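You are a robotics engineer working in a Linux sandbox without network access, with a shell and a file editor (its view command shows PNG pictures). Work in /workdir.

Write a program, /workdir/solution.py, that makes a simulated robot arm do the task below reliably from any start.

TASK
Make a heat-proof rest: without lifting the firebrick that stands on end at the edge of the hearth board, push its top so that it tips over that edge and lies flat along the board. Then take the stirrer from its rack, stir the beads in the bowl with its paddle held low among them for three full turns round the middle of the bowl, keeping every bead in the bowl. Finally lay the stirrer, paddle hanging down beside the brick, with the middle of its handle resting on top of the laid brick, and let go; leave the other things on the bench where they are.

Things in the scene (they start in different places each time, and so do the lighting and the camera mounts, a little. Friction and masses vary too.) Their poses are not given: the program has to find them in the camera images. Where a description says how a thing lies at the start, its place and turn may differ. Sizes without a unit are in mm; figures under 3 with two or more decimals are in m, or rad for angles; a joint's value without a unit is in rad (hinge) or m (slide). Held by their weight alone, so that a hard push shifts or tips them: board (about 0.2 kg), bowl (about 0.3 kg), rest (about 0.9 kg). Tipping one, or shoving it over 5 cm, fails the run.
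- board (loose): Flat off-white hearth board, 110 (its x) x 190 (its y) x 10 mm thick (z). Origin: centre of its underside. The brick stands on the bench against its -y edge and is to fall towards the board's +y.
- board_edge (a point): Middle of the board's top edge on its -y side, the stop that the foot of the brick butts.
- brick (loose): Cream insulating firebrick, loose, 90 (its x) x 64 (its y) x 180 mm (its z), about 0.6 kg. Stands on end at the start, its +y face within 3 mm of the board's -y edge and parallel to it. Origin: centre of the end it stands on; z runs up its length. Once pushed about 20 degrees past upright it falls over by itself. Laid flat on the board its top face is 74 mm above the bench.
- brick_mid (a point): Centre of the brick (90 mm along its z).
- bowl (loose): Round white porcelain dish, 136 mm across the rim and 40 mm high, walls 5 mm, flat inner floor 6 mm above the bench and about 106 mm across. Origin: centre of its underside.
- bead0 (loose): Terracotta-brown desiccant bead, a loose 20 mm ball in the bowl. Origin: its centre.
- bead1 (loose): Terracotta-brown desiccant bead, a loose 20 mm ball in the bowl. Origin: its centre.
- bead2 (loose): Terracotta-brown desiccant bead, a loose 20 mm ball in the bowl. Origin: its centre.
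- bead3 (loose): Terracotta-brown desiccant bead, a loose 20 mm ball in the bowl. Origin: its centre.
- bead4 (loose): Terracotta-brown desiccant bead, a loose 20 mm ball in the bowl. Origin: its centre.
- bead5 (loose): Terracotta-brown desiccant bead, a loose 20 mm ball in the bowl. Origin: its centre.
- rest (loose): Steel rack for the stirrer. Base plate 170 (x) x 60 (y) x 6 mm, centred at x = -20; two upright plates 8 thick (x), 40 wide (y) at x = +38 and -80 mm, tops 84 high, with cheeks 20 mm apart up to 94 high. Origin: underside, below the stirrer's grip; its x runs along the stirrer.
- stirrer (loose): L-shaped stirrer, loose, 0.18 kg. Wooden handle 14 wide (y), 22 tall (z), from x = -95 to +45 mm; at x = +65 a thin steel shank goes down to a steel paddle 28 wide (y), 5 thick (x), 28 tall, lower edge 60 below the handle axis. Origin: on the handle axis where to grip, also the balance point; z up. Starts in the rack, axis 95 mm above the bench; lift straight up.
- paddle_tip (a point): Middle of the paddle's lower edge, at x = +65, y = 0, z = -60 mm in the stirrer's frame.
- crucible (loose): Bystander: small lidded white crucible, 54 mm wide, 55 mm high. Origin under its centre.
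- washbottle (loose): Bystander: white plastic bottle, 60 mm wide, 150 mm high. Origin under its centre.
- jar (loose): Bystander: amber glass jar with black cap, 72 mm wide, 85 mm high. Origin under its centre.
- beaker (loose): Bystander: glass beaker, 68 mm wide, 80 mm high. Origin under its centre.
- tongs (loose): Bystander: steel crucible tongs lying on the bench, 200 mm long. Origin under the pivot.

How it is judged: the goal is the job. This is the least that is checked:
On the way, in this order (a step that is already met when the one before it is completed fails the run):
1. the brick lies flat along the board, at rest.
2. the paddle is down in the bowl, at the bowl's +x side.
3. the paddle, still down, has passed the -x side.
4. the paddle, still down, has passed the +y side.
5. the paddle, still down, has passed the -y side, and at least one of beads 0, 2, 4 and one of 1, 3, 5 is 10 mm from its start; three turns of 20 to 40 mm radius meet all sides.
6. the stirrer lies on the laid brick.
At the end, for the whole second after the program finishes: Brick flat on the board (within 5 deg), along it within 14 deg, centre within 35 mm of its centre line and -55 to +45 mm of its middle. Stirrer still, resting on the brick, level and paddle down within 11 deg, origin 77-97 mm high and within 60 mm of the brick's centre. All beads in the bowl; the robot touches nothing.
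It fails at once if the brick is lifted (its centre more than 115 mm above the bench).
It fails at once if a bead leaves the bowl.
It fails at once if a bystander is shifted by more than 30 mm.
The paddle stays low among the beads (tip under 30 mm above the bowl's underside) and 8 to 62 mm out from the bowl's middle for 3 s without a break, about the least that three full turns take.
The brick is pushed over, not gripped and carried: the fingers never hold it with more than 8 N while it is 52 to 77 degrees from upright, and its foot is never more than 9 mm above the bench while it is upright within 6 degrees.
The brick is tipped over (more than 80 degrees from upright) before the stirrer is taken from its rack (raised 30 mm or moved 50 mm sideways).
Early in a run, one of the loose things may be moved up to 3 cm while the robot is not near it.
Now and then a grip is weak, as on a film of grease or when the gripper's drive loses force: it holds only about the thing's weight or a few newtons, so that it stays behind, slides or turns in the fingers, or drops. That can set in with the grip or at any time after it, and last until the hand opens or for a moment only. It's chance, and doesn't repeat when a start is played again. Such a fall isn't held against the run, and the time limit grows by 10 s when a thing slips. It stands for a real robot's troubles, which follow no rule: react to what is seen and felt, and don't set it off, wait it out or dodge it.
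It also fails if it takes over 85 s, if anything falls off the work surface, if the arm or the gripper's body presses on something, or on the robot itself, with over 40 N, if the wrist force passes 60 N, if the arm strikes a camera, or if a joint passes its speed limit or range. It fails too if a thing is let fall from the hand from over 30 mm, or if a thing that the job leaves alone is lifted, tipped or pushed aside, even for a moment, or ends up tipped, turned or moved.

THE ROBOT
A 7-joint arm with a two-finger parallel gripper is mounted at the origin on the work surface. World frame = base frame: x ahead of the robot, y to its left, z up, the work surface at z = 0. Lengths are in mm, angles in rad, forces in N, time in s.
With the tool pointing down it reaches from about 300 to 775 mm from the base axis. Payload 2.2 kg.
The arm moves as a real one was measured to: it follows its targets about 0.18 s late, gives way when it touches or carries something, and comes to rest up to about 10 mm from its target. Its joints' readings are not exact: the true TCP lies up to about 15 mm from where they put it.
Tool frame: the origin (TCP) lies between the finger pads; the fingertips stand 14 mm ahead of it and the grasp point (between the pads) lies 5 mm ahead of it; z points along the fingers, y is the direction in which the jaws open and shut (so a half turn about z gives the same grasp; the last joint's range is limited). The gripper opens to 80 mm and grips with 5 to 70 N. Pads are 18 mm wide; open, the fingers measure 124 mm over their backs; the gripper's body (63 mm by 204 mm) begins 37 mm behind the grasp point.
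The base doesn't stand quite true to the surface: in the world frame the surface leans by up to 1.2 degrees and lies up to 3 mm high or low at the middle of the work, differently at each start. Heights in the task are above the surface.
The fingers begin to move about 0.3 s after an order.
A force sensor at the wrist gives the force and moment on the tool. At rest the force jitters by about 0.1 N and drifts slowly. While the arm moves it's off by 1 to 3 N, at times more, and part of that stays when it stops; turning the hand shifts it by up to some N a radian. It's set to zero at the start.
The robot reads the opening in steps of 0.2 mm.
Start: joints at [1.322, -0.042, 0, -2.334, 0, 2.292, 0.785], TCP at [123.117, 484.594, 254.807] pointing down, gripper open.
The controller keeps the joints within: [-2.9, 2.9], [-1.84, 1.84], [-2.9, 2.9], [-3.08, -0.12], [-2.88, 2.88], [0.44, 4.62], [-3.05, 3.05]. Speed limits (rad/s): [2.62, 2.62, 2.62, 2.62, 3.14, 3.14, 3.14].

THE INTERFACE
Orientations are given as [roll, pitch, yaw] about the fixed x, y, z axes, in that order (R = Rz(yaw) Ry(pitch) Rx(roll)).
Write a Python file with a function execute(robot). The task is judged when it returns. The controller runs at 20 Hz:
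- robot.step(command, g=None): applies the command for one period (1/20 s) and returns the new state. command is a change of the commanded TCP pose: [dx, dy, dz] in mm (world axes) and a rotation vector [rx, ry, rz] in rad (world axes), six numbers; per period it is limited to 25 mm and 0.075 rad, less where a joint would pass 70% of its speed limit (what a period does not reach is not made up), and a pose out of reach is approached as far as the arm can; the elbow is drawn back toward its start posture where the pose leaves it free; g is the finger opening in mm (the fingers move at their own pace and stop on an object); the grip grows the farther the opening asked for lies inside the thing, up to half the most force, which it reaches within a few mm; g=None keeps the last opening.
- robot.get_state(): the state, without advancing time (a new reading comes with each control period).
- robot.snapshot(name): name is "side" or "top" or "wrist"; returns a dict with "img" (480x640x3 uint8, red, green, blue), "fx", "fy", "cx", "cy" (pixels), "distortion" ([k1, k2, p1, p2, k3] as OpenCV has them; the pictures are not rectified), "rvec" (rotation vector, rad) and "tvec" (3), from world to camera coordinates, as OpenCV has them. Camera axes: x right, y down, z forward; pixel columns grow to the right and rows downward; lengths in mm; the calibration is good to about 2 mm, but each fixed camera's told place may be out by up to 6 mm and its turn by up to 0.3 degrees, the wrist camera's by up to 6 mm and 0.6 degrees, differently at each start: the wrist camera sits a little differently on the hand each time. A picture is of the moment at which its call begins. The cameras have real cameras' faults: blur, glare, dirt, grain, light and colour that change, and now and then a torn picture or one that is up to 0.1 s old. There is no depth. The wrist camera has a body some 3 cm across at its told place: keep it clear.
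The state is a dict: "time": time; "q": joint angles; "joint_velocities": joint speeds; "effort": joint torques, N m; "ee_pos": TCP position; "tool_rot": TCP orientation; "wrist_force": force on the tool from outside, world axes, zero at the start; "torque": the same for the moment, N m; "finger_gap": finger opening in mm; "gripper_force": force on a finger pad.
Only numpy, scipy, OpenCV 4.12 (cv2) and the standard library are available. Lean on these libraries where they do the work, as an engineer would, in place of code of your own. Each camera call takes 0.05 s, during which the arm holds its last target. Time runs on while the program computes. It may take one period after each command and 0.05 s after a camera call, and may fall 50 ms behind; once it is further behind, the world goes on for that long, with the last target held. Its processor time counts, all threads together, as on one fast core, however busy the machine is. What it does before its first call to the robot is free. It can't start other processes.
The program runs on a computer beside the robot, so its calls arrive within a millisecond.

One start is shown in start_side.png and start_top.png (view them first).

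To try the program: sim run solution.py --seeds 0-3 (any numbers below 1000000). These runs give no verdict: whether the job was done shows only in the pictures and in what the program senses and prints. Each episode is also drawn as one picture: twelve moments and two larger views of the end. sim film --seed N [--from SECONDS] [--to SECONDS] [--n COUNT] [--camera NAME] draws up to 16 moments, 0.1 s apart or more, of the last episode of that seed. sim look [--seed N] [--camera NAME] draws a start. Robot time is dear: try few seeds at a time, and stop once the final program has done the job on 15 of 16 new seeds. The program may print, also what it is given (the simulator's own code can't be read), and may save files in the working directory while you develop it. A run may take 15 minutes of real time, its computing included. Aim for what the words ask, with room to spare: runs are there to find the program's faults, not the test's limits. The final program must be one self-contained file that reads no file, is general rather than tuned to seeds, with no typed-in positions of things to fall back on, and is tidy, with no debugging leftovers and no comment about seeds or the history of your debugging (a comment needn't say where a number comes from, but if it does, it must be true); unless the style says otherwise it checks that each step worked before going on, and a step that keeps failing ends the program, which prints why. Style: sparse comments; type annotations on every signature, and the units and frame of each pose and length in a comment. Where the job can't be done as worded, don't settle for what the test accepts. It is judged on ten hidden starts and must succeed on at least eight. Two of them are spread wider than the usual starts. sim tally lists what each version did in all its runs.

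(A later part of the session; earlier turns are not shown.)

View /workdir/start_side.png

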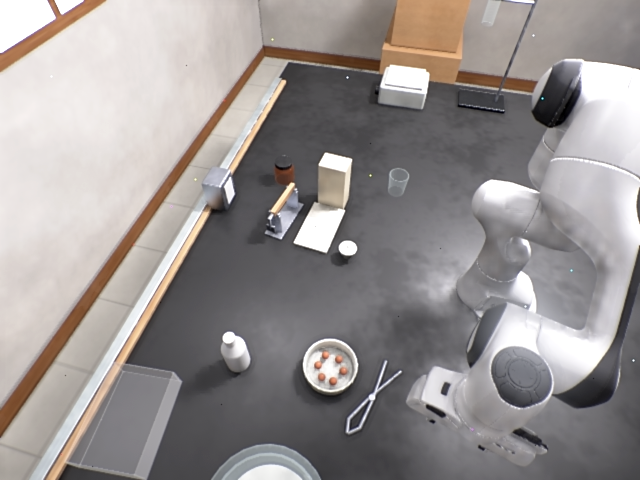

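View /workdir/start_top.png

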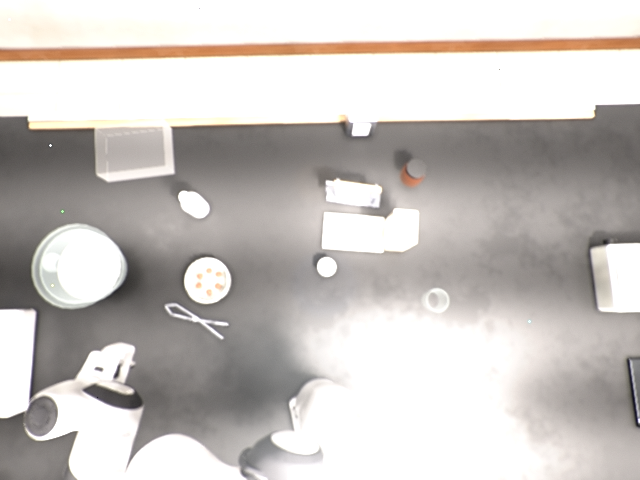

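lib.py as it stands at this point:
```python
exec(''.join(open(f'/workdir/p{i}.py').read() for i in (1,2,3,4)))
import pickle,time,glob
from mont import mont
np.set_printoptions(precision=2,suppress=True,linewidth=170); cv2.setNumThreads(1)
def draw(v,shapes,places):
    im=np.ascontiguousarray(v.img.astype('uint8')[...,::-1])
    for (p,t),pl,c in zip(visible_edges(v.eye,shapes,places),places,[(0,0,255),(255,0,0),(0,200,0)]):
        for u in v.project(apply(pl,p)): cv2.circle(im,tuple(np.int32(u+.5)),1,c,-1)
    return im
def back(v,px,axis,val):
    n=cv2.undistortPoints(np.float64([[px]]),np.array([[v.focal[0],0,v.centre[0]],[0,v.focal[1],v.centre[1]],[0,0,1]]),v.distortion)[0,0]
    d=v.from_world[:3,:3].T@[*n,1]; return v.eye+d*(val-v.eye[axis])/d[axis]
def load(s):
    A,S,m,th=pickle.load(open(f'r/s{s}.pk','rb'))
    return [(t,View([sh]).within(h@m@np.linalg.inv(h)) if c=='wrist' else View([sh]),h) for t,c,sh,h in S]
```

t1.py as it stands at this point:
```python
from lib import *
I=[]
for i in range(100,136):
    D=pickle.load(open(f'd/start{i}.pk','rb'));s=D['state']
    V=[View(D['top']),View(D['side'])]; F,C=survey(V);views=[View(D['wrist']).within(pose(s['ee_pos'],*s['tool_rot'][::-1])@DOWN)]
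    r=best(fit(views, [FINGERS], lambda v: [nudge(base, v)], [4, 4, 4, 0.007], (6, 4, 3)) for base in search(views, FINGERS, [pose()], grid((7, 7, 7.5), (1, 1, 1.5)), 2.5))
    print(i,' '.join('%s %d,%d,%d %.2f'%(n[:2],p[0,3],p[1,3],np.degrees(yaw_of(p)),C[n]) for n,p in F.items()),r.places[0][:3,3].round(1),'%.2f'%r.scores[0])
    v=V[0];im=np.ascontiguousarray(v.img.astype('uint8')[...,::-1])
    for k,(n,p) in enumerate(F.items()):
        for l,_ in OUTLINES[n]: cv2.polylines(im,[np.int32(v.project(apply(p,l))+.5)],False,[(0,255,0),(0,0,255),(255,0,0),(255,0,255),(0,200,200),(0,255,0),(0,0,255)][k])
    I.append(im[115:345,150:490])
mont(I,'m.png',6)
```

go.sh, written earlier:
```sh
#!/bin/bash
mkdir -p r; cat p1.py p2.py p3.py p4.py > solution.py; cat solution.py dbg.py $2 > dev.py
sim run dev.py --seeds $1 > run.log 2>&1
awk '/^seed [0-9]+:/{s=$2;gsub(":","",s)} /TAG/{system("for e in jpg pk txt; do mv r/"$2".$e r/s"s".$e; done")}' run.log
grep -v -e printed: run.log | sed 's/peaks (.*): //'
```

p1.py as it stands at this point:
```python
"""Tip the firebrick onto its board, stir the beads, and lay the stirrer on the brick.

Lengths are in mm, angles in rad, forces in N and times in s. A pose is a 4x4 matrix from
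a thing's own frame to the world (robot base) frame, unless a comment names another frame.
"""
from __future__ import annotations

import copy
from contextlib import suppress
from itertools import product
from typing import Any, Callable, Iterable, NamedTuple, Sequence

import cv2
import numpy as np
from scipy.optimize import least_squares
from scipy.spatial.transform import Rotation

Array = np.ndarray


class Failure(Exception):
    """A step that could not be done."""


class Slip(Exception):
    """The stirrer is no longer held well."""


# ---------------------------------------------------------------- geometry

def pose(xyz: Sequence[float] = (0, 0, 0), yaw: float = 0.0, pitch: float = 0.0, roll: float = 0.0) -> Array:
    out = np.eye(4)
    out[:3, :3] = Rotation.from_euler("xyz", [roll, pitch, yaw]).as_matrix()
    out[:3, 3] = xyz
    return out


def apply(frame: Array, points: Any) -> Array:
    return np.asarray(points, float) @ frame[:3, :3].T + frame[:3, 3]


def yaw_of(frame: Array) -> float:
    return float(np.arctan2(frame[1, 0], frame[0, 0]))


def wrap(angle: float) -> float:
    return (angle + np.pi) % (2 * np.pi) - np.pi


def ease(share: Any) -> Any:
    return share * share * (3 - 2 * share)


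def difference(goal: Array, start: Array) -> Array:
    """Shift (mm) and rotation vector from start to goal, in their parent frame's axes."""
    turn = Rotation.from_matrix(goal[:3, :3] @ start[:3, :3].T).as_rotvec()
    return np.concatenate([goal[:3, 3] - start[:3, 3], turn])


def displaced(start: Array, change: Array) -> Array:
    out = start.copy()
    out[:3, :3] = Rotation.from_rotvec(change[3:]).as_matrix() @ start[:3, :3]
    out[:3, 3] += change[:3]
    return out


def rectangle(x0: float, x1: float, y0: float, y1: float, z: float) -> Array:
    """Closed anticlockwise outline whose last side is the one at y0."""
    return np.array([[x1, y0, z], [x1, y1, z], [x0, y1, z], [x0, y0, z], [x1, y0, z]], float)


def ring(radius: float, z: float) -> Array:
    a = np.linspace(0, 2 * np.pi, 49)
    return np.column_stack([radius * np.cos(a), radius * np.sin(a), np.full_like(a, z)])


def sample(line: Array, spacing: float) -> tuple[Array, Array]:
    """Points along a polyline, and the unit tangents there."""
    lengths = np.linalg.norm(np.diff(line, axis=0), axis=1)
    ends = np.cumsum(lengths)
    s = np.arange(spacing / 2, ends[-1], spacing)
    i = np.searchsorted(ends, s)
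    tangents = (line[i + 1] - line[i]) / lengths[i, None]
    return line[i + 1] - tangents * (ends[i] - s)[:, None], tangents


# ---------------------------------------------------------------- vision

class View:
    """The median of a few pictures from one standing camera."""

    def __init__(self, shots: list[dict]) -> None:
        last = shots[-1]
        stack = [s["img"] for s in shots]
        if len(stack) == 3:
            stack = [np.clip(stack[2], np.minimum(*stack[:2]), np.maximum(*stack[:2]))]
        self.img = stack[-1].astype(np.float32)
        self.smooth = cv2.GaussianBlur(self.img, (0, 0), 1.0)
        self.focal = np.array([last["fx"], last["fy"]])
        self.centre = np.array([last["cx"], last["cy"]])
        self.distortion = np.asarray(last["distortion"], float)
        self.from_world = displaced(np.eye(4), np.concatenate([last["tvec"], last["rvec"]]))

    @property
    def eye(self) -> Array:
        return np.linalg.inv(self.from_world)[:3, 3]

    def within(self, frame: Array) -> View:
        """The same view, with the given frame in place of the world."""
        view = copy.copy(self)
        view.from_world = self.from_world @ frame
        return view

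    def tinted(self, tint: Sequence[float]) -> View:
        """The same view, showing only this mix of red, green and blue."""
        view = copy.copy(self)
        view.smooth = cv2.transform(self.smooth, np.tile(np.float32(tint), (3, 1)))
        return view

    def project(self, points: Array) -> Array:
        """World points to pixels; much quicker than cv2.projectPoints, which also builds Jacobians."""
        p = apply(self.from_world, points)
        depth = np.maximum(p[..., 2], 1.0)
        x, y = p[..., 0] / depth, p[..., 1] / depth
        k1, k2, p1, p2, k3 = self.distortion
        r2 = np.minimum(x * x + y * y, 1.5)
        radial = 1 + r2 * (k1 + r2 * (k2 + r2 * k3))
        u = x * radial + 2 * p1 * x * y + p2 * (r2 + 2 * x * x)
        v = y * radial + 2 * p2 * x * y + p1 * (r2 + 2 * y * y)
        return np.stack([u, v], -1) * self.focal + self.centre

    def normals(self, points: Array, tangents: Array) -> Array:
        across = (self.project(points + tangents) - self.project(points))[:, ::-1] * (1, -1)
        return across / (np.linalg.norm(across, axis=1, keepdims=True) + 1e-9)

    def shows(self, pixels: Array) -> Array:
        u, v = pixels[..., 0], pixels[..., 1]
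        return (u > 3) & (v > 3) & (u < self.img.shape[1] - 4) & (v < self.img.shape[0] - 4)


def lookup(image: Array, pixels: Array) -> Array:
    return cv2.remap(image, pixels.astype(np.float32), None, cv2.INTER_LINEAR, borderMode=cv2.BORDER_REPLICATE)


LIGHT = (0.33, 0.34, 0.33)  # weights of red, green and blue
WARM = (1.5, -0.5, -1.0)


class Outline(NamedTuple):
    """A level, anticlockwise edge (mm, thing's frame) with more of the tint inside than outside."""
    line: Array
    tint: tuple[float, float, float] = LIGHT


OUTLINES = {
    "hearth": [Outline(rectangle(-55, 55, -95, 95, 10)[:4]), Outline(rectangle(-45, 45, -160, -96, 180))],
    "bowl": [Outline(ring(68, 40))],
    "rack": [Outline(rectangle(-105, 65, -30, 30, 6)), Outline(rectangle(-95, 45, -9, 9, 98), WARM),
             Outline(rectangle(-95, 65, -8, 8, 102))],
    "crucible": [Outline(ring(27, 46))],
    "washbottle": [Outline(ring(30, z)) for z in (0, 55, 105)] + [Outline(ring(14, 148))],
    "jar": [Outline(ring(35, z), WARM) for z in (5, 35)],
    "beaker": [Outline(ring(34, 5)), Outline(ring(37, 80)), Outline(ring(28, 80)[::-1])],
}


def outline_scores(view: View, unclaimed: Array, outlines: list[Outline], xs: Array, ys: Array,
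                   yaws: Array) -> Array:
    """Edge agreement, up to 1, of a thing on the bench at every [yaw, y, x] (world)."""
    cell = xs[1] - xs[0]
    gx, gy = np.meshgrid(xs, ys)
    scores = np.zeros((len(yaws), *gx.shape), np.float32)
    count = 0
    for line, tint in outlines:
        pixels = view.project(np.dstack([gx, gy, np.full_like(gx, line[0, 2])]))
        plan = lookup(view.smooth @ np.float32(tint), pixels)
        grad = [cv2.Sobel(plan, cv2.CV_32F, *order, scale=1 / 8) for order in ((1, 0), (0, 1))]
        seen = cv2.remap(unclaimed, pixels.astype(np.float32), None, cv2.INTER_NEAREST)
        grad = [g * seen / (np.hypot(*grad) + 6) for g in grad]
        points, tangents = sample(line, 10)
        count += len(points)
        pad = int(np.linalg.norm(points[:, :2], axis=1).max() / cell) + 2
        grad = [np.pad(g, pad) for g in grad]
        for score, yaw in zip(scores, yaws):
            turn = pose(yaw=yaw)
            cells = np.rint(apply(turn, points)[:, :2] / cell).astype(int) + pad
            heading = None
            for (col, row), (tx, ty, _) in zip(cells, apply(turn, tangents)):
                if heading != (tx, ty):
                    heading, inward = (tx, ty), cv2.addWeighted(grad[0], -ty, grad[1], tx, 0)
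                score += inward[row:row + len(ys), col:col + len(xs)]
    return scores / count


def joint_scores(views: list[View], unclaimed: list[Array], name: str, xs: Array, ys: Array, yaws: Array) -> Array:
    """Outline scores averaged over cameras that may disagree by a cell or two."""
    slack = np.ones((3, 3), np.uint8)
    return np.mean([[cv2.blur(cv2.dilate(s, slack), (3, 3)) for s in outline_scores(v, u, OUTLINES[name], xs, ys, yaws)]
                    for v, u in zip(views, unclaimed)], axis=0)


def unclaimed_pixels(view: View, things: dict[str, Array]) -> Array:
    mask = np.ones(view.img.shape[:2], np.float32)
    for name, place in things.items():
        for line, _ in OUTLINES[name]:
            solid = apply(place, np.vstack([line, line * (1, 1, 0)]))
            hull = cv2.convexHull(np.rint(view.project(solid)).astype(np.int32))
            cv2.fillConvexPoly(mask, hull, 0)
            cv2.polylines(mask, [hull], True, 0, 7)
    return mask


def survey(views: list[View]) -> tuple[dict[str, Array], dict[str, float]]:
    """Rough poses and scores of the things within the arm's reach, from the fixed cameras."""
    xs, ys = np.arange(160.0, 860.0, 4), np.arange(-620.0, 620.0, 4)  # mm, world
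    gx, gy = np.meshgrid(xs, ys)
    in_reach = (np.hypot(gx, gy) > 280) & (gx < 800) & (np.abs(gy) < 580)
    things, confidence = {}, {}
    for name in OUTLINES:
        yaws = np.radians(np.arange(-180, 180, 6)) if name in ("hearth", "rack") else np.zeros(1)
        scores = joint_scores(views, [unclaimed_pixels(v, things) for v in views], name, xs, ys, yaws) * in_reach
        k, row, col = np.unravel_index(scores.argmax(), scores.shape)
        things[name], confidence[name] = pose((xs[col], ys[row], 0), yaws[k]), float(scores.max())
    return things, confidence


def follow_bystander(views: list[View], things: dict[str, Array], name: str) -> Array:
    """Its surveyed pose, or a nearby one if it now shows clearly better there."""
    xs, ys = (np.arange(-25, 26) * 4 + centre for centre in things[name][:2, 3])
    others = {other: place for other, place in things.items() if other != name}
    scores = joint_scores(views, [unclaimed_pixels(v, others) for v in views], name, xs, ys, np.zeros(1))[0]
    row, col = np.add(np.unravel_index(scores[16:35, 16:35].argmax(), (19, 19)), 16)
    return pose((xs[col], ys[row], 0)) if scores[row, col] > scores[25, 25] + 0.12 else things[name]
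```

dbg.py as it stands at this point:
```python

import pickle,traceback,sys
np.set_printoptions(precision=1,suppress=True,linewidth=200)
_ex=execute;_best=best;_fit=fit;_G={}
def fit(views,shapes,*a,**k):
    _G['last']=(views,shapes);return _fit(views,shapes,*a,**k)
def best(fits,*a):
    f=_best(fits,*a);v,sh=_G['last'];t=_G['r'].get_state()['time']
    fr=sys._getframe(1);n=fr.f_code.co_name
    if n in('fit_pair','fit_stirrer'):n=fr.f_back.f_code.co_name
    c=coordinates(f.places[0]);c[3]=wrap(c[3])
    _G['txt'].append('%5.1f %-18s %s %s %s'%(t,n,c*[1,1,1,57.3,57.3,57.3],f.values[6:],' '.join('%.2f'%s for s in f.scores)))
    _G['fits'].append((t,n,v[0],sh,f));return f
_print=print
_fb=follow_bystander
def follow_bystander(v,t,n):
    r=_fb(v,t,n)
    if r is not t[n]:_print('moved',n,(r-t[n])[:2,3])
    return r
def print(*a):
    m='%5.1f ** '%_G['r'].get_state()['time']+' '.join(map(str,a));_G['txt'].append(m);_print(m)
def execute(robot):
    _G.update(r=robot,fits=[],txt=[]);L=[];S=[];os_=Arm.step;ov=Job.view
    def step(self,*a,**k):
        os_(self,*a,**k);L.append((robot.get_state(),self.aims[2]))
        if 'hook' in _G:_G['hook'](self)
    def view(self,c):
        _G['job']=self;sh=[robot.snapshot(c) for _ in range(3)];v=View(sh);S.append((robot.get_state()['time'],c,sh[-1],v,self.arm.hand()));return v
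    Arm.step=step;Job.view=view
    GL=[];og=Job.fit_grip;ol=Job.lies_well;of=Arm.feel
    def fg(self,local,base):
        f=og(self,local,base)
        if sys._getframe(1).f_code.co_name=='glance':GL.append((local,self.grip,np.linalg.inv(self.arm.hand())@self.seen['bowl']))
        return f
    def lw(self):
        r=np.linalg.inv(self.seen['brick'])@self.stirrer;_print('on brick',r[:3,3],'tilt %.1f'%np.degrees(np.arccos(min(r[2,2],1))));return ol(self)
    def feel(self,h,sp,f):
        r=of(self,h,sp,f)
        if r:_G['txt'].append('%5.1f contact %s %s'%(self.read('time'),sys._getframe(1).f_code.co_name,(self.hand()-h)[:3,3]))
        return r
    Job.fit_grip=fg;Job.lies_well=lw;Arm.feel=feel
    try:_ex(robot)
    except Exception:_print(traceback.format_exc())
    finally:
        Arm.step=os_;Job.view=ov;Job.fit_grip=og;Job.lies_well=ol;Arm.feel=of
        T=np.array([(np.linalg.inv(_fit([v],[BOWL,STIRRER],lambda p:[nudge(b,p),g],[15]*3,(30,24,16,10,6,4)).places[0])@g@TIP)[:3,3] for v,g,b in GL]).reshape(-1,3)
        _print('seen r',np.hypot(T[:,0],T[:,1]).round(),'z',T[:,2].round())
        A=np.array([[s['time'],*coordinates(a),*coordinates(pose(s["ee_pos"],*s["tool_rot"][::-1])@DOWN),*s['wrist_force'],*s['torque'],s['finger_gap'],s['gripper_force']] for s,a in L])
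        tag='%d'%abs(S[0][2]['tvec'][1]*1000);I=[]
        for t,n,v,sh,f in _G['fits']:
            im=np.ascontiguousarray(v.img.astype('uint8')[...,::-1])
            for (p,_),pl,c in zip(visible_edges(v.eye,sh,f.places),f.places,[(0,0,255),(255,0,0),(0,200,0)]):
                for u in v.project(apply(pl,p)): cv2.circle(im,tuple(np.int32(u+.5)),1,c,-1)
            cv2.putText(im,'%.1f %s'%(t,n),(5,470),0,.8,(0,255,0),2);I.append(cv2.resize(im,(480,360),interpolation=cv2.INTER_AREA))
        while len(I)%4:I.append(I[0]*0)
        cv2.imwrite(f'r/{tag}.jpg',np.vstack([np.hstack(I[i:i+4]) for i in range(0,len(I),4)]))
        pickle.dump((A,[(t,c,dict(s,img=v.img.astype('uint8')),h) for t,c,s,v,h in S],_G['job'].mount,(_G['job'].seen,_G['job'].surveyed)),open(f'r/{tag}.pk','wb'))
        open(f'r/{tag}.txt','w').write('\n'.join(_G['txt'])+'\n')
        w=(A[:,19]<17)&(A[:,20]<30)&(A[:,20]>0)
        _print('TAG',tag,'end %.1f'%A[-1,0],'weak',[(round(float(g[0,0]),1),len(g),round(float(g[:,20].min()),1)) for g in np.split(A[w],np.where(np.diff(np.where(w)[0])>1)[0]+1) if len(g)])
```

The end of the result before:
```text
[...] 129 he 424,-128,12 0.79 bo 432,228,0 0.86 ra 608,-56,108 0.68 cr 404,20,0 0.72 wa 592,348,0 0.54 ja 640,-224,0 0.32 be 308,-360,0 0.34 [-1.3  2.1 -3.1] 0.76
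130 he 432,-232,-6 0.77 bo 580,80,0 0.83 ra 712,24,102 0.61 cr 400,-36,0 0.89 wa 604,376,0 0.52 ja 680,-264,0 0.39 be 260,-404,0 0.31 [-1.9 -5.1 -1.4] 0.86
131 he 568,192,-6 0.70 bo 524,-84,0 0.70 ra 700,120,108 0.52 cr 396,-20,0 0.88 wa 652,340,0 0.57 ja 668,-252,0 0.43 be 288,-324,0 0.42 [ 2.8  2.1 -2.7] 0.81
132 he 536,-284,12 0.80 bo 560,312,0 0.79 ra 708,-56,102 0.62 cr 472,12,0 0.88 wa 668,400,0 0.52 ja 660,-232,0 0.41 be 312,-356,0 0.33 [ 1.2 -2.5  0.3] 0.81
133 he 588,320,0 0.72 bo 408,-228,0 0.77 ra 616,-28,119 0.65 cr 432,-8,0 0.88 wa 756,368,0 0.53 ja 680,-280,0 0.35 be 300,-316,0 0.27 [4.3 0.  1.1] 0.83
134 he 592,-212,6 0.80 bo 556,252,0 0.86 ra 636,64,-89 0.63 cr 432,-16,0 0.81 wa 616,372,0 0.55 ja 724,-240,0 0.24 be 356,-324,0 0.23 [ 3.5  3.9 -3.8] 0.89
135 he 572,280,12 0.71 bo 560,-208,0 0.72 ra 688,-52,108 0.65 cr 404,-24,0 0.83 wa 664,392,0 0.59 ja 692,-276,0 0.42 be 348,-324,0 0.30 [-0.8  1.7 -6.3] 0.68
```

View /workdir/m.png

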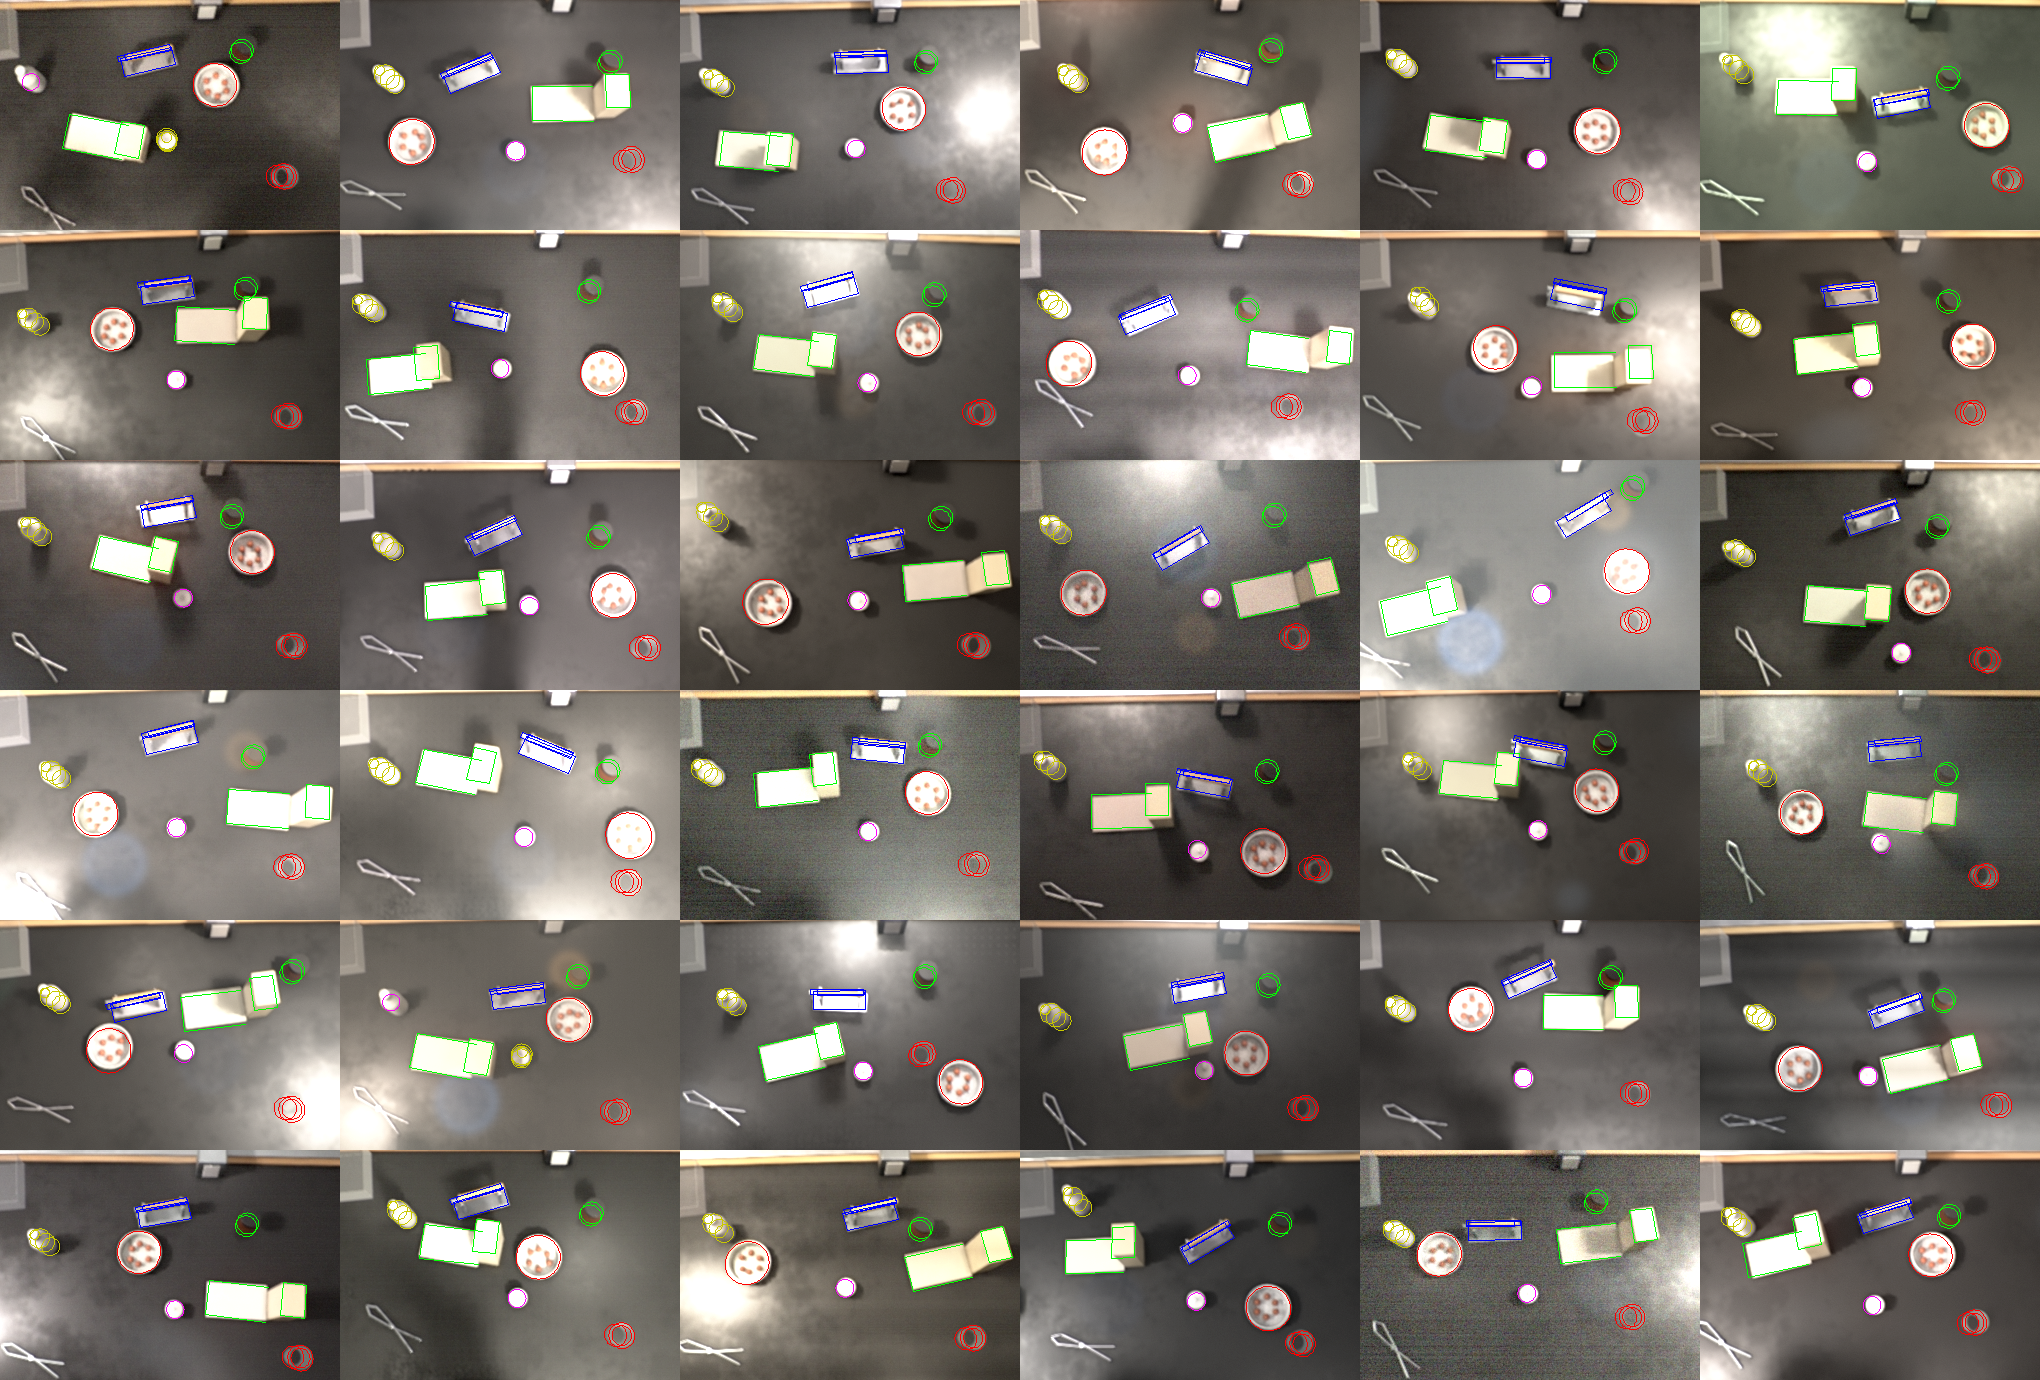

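```bash
cd /workdir; cat > t6.py <<'E'
from lib import *
for i in [*range(16),*range(100,136)]:
    D=pickle.load(open(f'd/start{i}.pk','rb'));V=[View(D['top']),View(D['side'])]; F,C=survey(V);o={k:F[k] for k in ('hearth','bowl','rack')};R=[]
    for n in ('crucible','washbottle'):
      for p in sorted((F['crucible'],F['washbottle']),key=lambda p:p[1,3]):
        xs,ys=(np.arange(-30,31)*4+c for c in p[:2,3]);R+=[joint_scores([v],[unclaimed_pixels(v,o)],n,xs,ys,np.zeros(1)).max() for v in V]
    print(i,np.array(R))
D=pickle.load(open(f'd/start110.pk','rb'));mont([c['img'][...,::-1] for c in D['top']+D['side']])
E
python3 t6.py
```

View /workdir/m.png

```text
0 [0.88 0.89 0.59 0.62 0.78 0.25 0.57 0.64]
1 [0.89 0.87 0.55 0.73 0.79 0.23 0.55 0.68]
2 [0.91 0.89 0.56 0.65 0.81 0.24 0.36 0.62]
3 [0.9  0.89 0.31 0.54 0.8  0.26 0.22 0.52]
4 [0.91 0.91 0.66 0.56 0.79 0.29 0.63 0.58]
5 [0.87 0.6  0.56 0.61 0.74 0.17 0.55 0.64]
6 [0.9  0.84 0.61 0.61 0.81 0.26 0.6  0.62]
7 [0.91 0.9  0.57 0.5  0.77 0.27 0.52 0.4 ]
8 [0.91 0.79 0.74 0.55 0.8  0.22 0.7  0.52]
9 [0.84 0.89 0.55 0.7  0.77 0.23 0.53 0.67]
10 [0.9  0.88 0.66 0.58 0.79 0.26 0.61 0.6 ]
11 [0.74 0.87 0.58 0.62 0.66 0.24 0.51 0.56]
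12 [0.9  0.51 0.64 0.59 0.75 0.28 0.61 0.54]
13 [0.9  0.89 0.63 0.64 0.8  0.24 0.5  0.64]
14 [0.87 0.89 0.61 0.35 0.75 0.27 0.57 0.26]
15 [0.89 0.59 0.63 0.54 0.79 0.17 0.62 0.41]
100 [0.91 0.13 0.63 0.67 0.78 0.07 0.61 0.66]
101 [0.89 0.89 0.64 0.49 0.78 0.23 0.59 0.5 ]
102 [0.89 0.7  0.61 0.51 0.78 0.31 0.61 0.48]
103 [0.86 0.9  0.61 0.65 0.72 0.25 0.61 0.63]
104 [0.91 0.38 0.65 0.52 0.8  0.1  0.67 0.49]
105 [0.89 0.89 0.52 0.56 0.79 0.27 0.31 0.34]
106 [0.9  0.9  0.63 0.64 0.78 0.25 0.47 0.64]
107 [0.9  0.89 0.66 0.6  0.78 0.28 0.65 0.59]
108 [0.9  0.89 0.6  0.49 0.77 0.24 0.52 0.35]
109 [0.86 0.89 0.62 0.57 0.75 0.26 0.55 0.52]
110 [0.9  0.51 0.63 0.43 0.8  0.18 0.61 0.44]
111 [0.9  0.89 0.69 0.49 0.8  0.27 0.67 0.51]
112 [0.87 0.84 0.55 0.47 0.69 0.26 0.48 0.41]
113 [0.89 0.42 0.7  0.54 0.78 0.1  0.64 0.53]
114 [0.9  0.89 0.46 0.6  0.79 0.23 0.21 0.53]
115 [0.89 0.64 0.58 0.51 0.75 0.18 0.49 0.37]
116 [0.83 0.89 0.55 0.63 0.73 0.25 0.54 0.65]
117 [0.91 0.9  0.64 0.53 0.8  0.29 0.61 0.45]
118 [0.86 0.89 0.58 0.63 0.76 0.24 0.55 0.65]
119 [0.82 0.89 0.61 0.56 0.74 0.27 0.53 0.56]
120 [0.88 0.89 0.63 0.58 0.77 0.25 0.64 0.53]
121 [0.9  0.91 0.53 0.48 0.8  0.26 0.49 0.43]
122 [0.91 0.9  0.58 0.45 0.8  0.28 0.36 0.43]
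123 [0.86 0.88 0.59 0.51 0.71 0.26 0.4  0.46]
124 [0.89 0.86 0.63 0.52 0.78 0.29 0.63 0.47]
125 [0.86 0.05 0.62 0.6  0.72 0.04 0.55 0.64]
126 [0.9  0.9  0.66 0.48 0.79 0.25 0.6  0.22]
127 [0.82 0.76 0.59 0.5  0.67 0.22 0.54 0.35]
128 [0.88 0.9  0.68 0.59 0.79 0.28 0.68 0.55]
129 [0.9  0.54 0.63 0.48 0.8  0.15 0.62 0.5 ]
130 [0.91 0.89 0.61 0.64 0.8  0.23 0.48 0.66]
131 [0.89 0.88 0.64 0.55 0.8  0.23 0.64 0.51]
132 [0.9  0.89 0.64 0.6  0.72 0.27 0.47 0.59]
133 [0.9  0.87 0.56 0.63 0.79 0.25 0.54 0.58]
134 [0.89 0.74 0.65 0.45 0.79 0.3  0.64 0.46]
135 [0.9  0.89 0.61 0.65 0.8  0.24 0.59 0.65]
```

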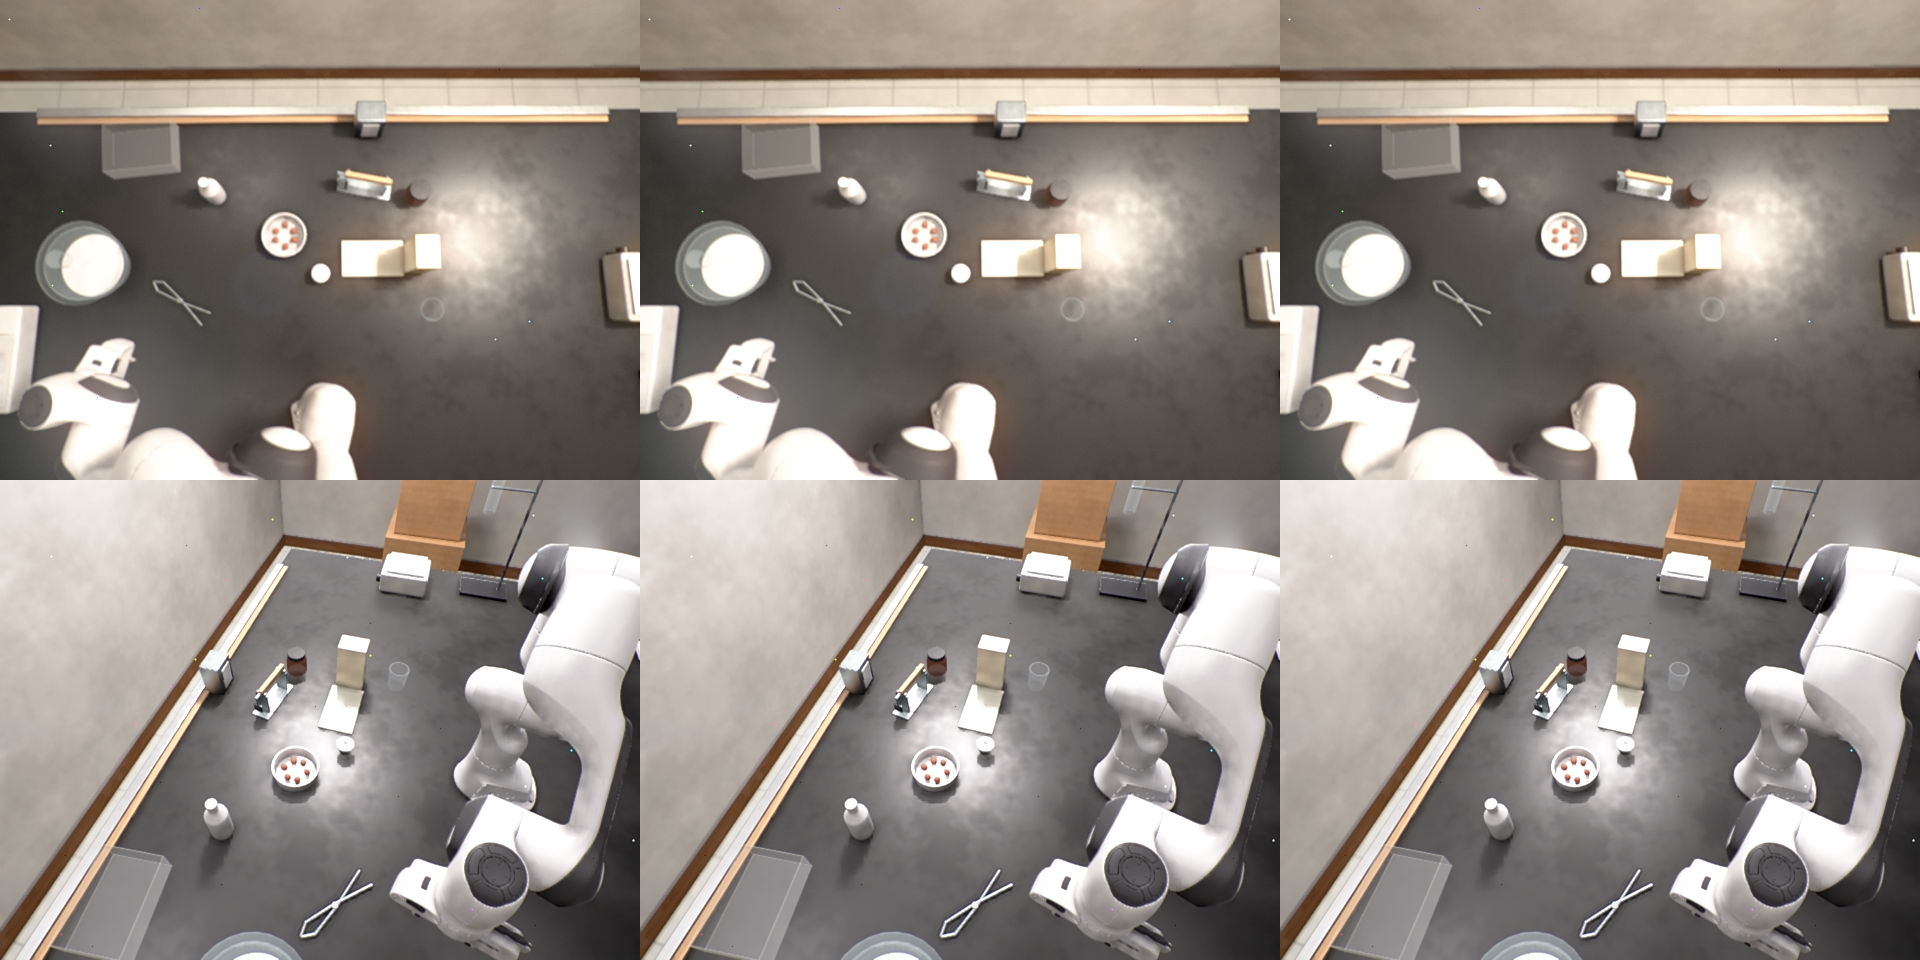

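```bash
cd /workdir; python3 t1.py > old.txt; python3 - <<'E'
s=open('p1.py').read()
a=s.index('    """Outline scores averaged');b=s.index("def unclaimed_pixels")
s=s[:a]+'''    """Outline scores averaged over cameras that may disagree by a few cells."""
    def slackened(score: Array) -> Array:
        return cv2.blur(sum(cv2.dilate(score, np.ones((n, n), np.uint8)) for n in (3, 5)) / 2, (3, 3))

    scores = np.maximum([[slackened(s) for s in outline_scores(view, mask, OUTLINES[name], xs, ys, yaws)]
                         for view, mask in zip(views, unclaimed)], 0)
    if name in ("bowl", "crucible"):  # one clear view will do, as the brick may hide them from the other
        return np.mean(scores ** 6, axis=0) ** (1 / 6)
    return scores.mean(axis=0)


'''+s[b:]
open('p1.py','w').write(s)
s=open('dbg.py').read()
s=s.replace("_print=print\n","""_print=print
_rp=Job.resting_place;_sa=Job.stirring_attitude
def rp(self):
    p=_rp(self);_G['room']=_G.get('room','')+' lay %d'%self.clearance(p,self.obstacles('brick'));return p
def sa(self):
    a=_sa(self);o=self.obstacles('bowl');_G['room']=' stir %d (yaw %d pitch %.1f)'%(min(self.clearance(pose(p+self.place('bowl')[:3,3])@a@np.linalg.inv(TIP),o) for p in ring(29,13)[::6]),np.degrees(yaw_of(a)),-a[2,0]);return a
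Job.resting_place=rp;Job.stirring_attitude=sa
""",1).replace("_print('TAG',tag,","_print('TAG',tag,_G.get('room'),").replace("(A[:,20]>0)","(A[:,20]>2)")
open('dbg.py','w').write(s)
E
python3 t1.py > new.txt; python3 - <<'E'
import re,numpy as np
for a,b in zip(open('old.txt'),open('new.txt')):
    f=lambda l:np.array(re.findall(r'(-?\d+),(-?\d+),',l),float)
    if abs(f(a)-f(b)).max()>9:print(a[:165],'\n'+b[:165])
E
for s in 106 110 116 119 124 125 132 134; do ./go.sh $s | grep -v -e '1 run' -e drawn; done
```

```text
100 he 460,200,-12 0.78 bo 612,-176,0 0.76 ra 696,52,102 0.69 cr 632,396,0 0.62 wa 440,-24,0 0.40 ja 724,-268,0 0.38 be 324,-364,0 0.35 [-3.   0.5  0.1] 0.87
 
100 he 460,200,-12 0.79 bo 612,-176,0 0.81 ra 696,52,102 0.70 cr 440,-24,0 0.81 wa 640,400,0 0.63 ja 728,-268,0 0.39 be 324,-364,0 0.36 [-3.   0.5  0.1] 0.87

124 he 612,-128,6 0.68 bo 488,192,0 0.64 ra 624,124,102 0.40 cr 476,-36,0 0.75 wa 644,356,0 0.48 ja 732,-380,0 0.22 be 308,-344,0 0.16 [-3.1 -0.5 -2.5] 0.83
 
124 he 612,-128,6 0.75 bo 504,188,0 0.78 ra 628,116,102 0.46 cr 476,-36,0 0.80 wa 644,356,0 0.50 ja 732,-380,0 0.22 be 308,-344,0 0.16 [-3.1 -0.5 -2.5] 0.83

125 he 444,208,-12 0.77 bo 544,-184,0 0.84 ra 628,-12,96 0.73 cr 612,364,0 0.54 wa 432,-36,0 0.36 ja 688,-224,0 0.36 be 260,-308,0 0.28 [ 1.3 -2.4 -0.4] 0.90
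 
125 he 444,208,-12 0.78 bo 544,-184,0 0.84 ra 628,-12,96 0.73 cr 432,-36,0 0.77 wa 612,352,0 0.59 ja 688,-224,0 0.36 be 260,-308,0 0.29 [ 1.3 -2.4 -0.4] 0.90

seed 106: ran (44.53 s, 2.73 s of it while the program computed)
  {'wrist_N': 4.81, 'joint_speed': 0.43}
    on brick [12.6 -3.8 87.1] tilt 0.4
     42.9 ** Done: brick laid, beads stirred, stirrer resting on the brick.
    seen r [29. 28. 30. 27. 30. 29. 28. 28. 19.] z [14. 14. 13. 13. 14. 14. 14. 14. 13.]
    TAG 489941  stir 54 (yaw 29 pitch -0.0) lay 54 end 42.7 weak []
seed 110: ran (45.49 s, 2.74 s of it while the program computed)
  {'wrist_N': 9.28, 'joint_speed': 0.38}
    on brick [11.8 -6.2 84.3] tilt 0.9
     43.9 ** Done: brick laid, beads stirred, stirrer resting on the brick.
    seen r [28. 30. 30. 28. 31. 29. 29. 28. 19.] z [12. 12. 13. 11. 13. 13. 12. 14. 11.]
    TAG 486483  stir 57 (yaw 119 pitch -0.0) lay 96 end 43.6 weak []
seed 116: ran (51.6 s, 2.7 s of it while the program computed)
  {'wrist_N': 7.33, 'joint_speed': 0.35}
    on brick [-6.  -4.4 86.4] tilt 0.4
     49.9 ** Done: brick laid, beads stirred, stirrer resting on the brick.
    seen r [28. 31. 29. 30. 28. 29. 30. 30. 23.] z [12. 13. 13. 13. 13. 12. 12. 12. 12.]
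    TAG 475313  stir 58 (yaw 119 pitch -0.0) lay 62 end 49.7 weak []
seed 119: ran (54.57 s, 3.07 s of it while the program computed)
  {'wrist_N': 3.65, 'joint_speed': 0.44}
     18.0 ** The stirrer has to be gripped again: the grip is weak.
    on brick [-4.6 -2.4 86.6] tilt 0.8
     52.9 ** Done: brick laid, beads stirred, stirrer resting on the brick.
    seen r [28. 30. 30. 28. 28. 29. 29. 30. 21.] z [11. 12. 13. 12. 13. 12. 12. 12. 12.]
    TAG 485475  stir 45 (yaw 119 pitch -0.0) lay 72 end 52.6 weak [(17.4, 20, 22.3)]
seed 124: ran (45.14 s, 2.74 s of it while the program computed)
  {'wrist_N': 3.54, 'joint_speed': 0.39}
    on brick [12.  -6.7 87.8] tilt 0.0
     43.5 ** Done: brick laid, beads stirred, stirrer resting on the brick.
    seen r [29. 28. 30. 28. 31. 29. 29. 29. 21.] z [13. 14. 13. 12. 13. 13. 14. 14. 12.]
    TAG 504196  stir 68 (yaw 29 pitch -0.0) lay 91 end 43.2 weak []
seed 125: ran (44.78 s, 2.93 s of it while the program computed)
  {'wrist_N': 8.68, 'joint_speed': 0.46}
    moved crucible [20. 36.]
    on brick [15.3 -3.1 86.2] tilt 0.6
     43.1 ** Done: brick laid, beads stirred, stirrer resting on the brick.
    seen r [28. 30. 28. 29. 28. 29. 28. 29. 23.] z [13. 14. 13. 13. 15. 12. 14. 13. 13.]
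    TAG 470114  stir 56 (yaw 45 pitch -0.0) lay 87 end 42.9 weak []
seed 132: ran (48.27 s, 2.82 s of it while the program computed)
  {'wrist_N': 4.15, 'joint_speed': 0.38}
    on brick [  8.7 -18.1  87.6] tilt 0.2
     46.5 ** Done: brick laid, beads stirred, stirrer resting on the brick.
    seen r [29. 30. 29. 28. 29. 29. 30. 27. 19.] z [11. 14. 13. 11. 14. 12. 13. 14. 11.]
    TAG 512384  stir 59 (yaw 89 pitch -0.0) lay 37 end 46.3 weak []
seed 134: ran (48.5 s, 2.85 s of it while the program computed)
  {'wrist_N': 6.25, 'joint_speed': 0.44}
    on brick [10.7 21.  85.8] tilt 0.3
     46.9 ** Done: brick laid, beads stirred, stirrer resting on the brick.
    seen r [28. 27. 30. 27. 30. 27. 30. 28. 22.] z [13. 15. 14. 13. 14. 14. 14. 14. 14.]
    TAG 489555  stir 27 (yaw 15 pitch -0.0) lay 26 end 46.7 weak []
```

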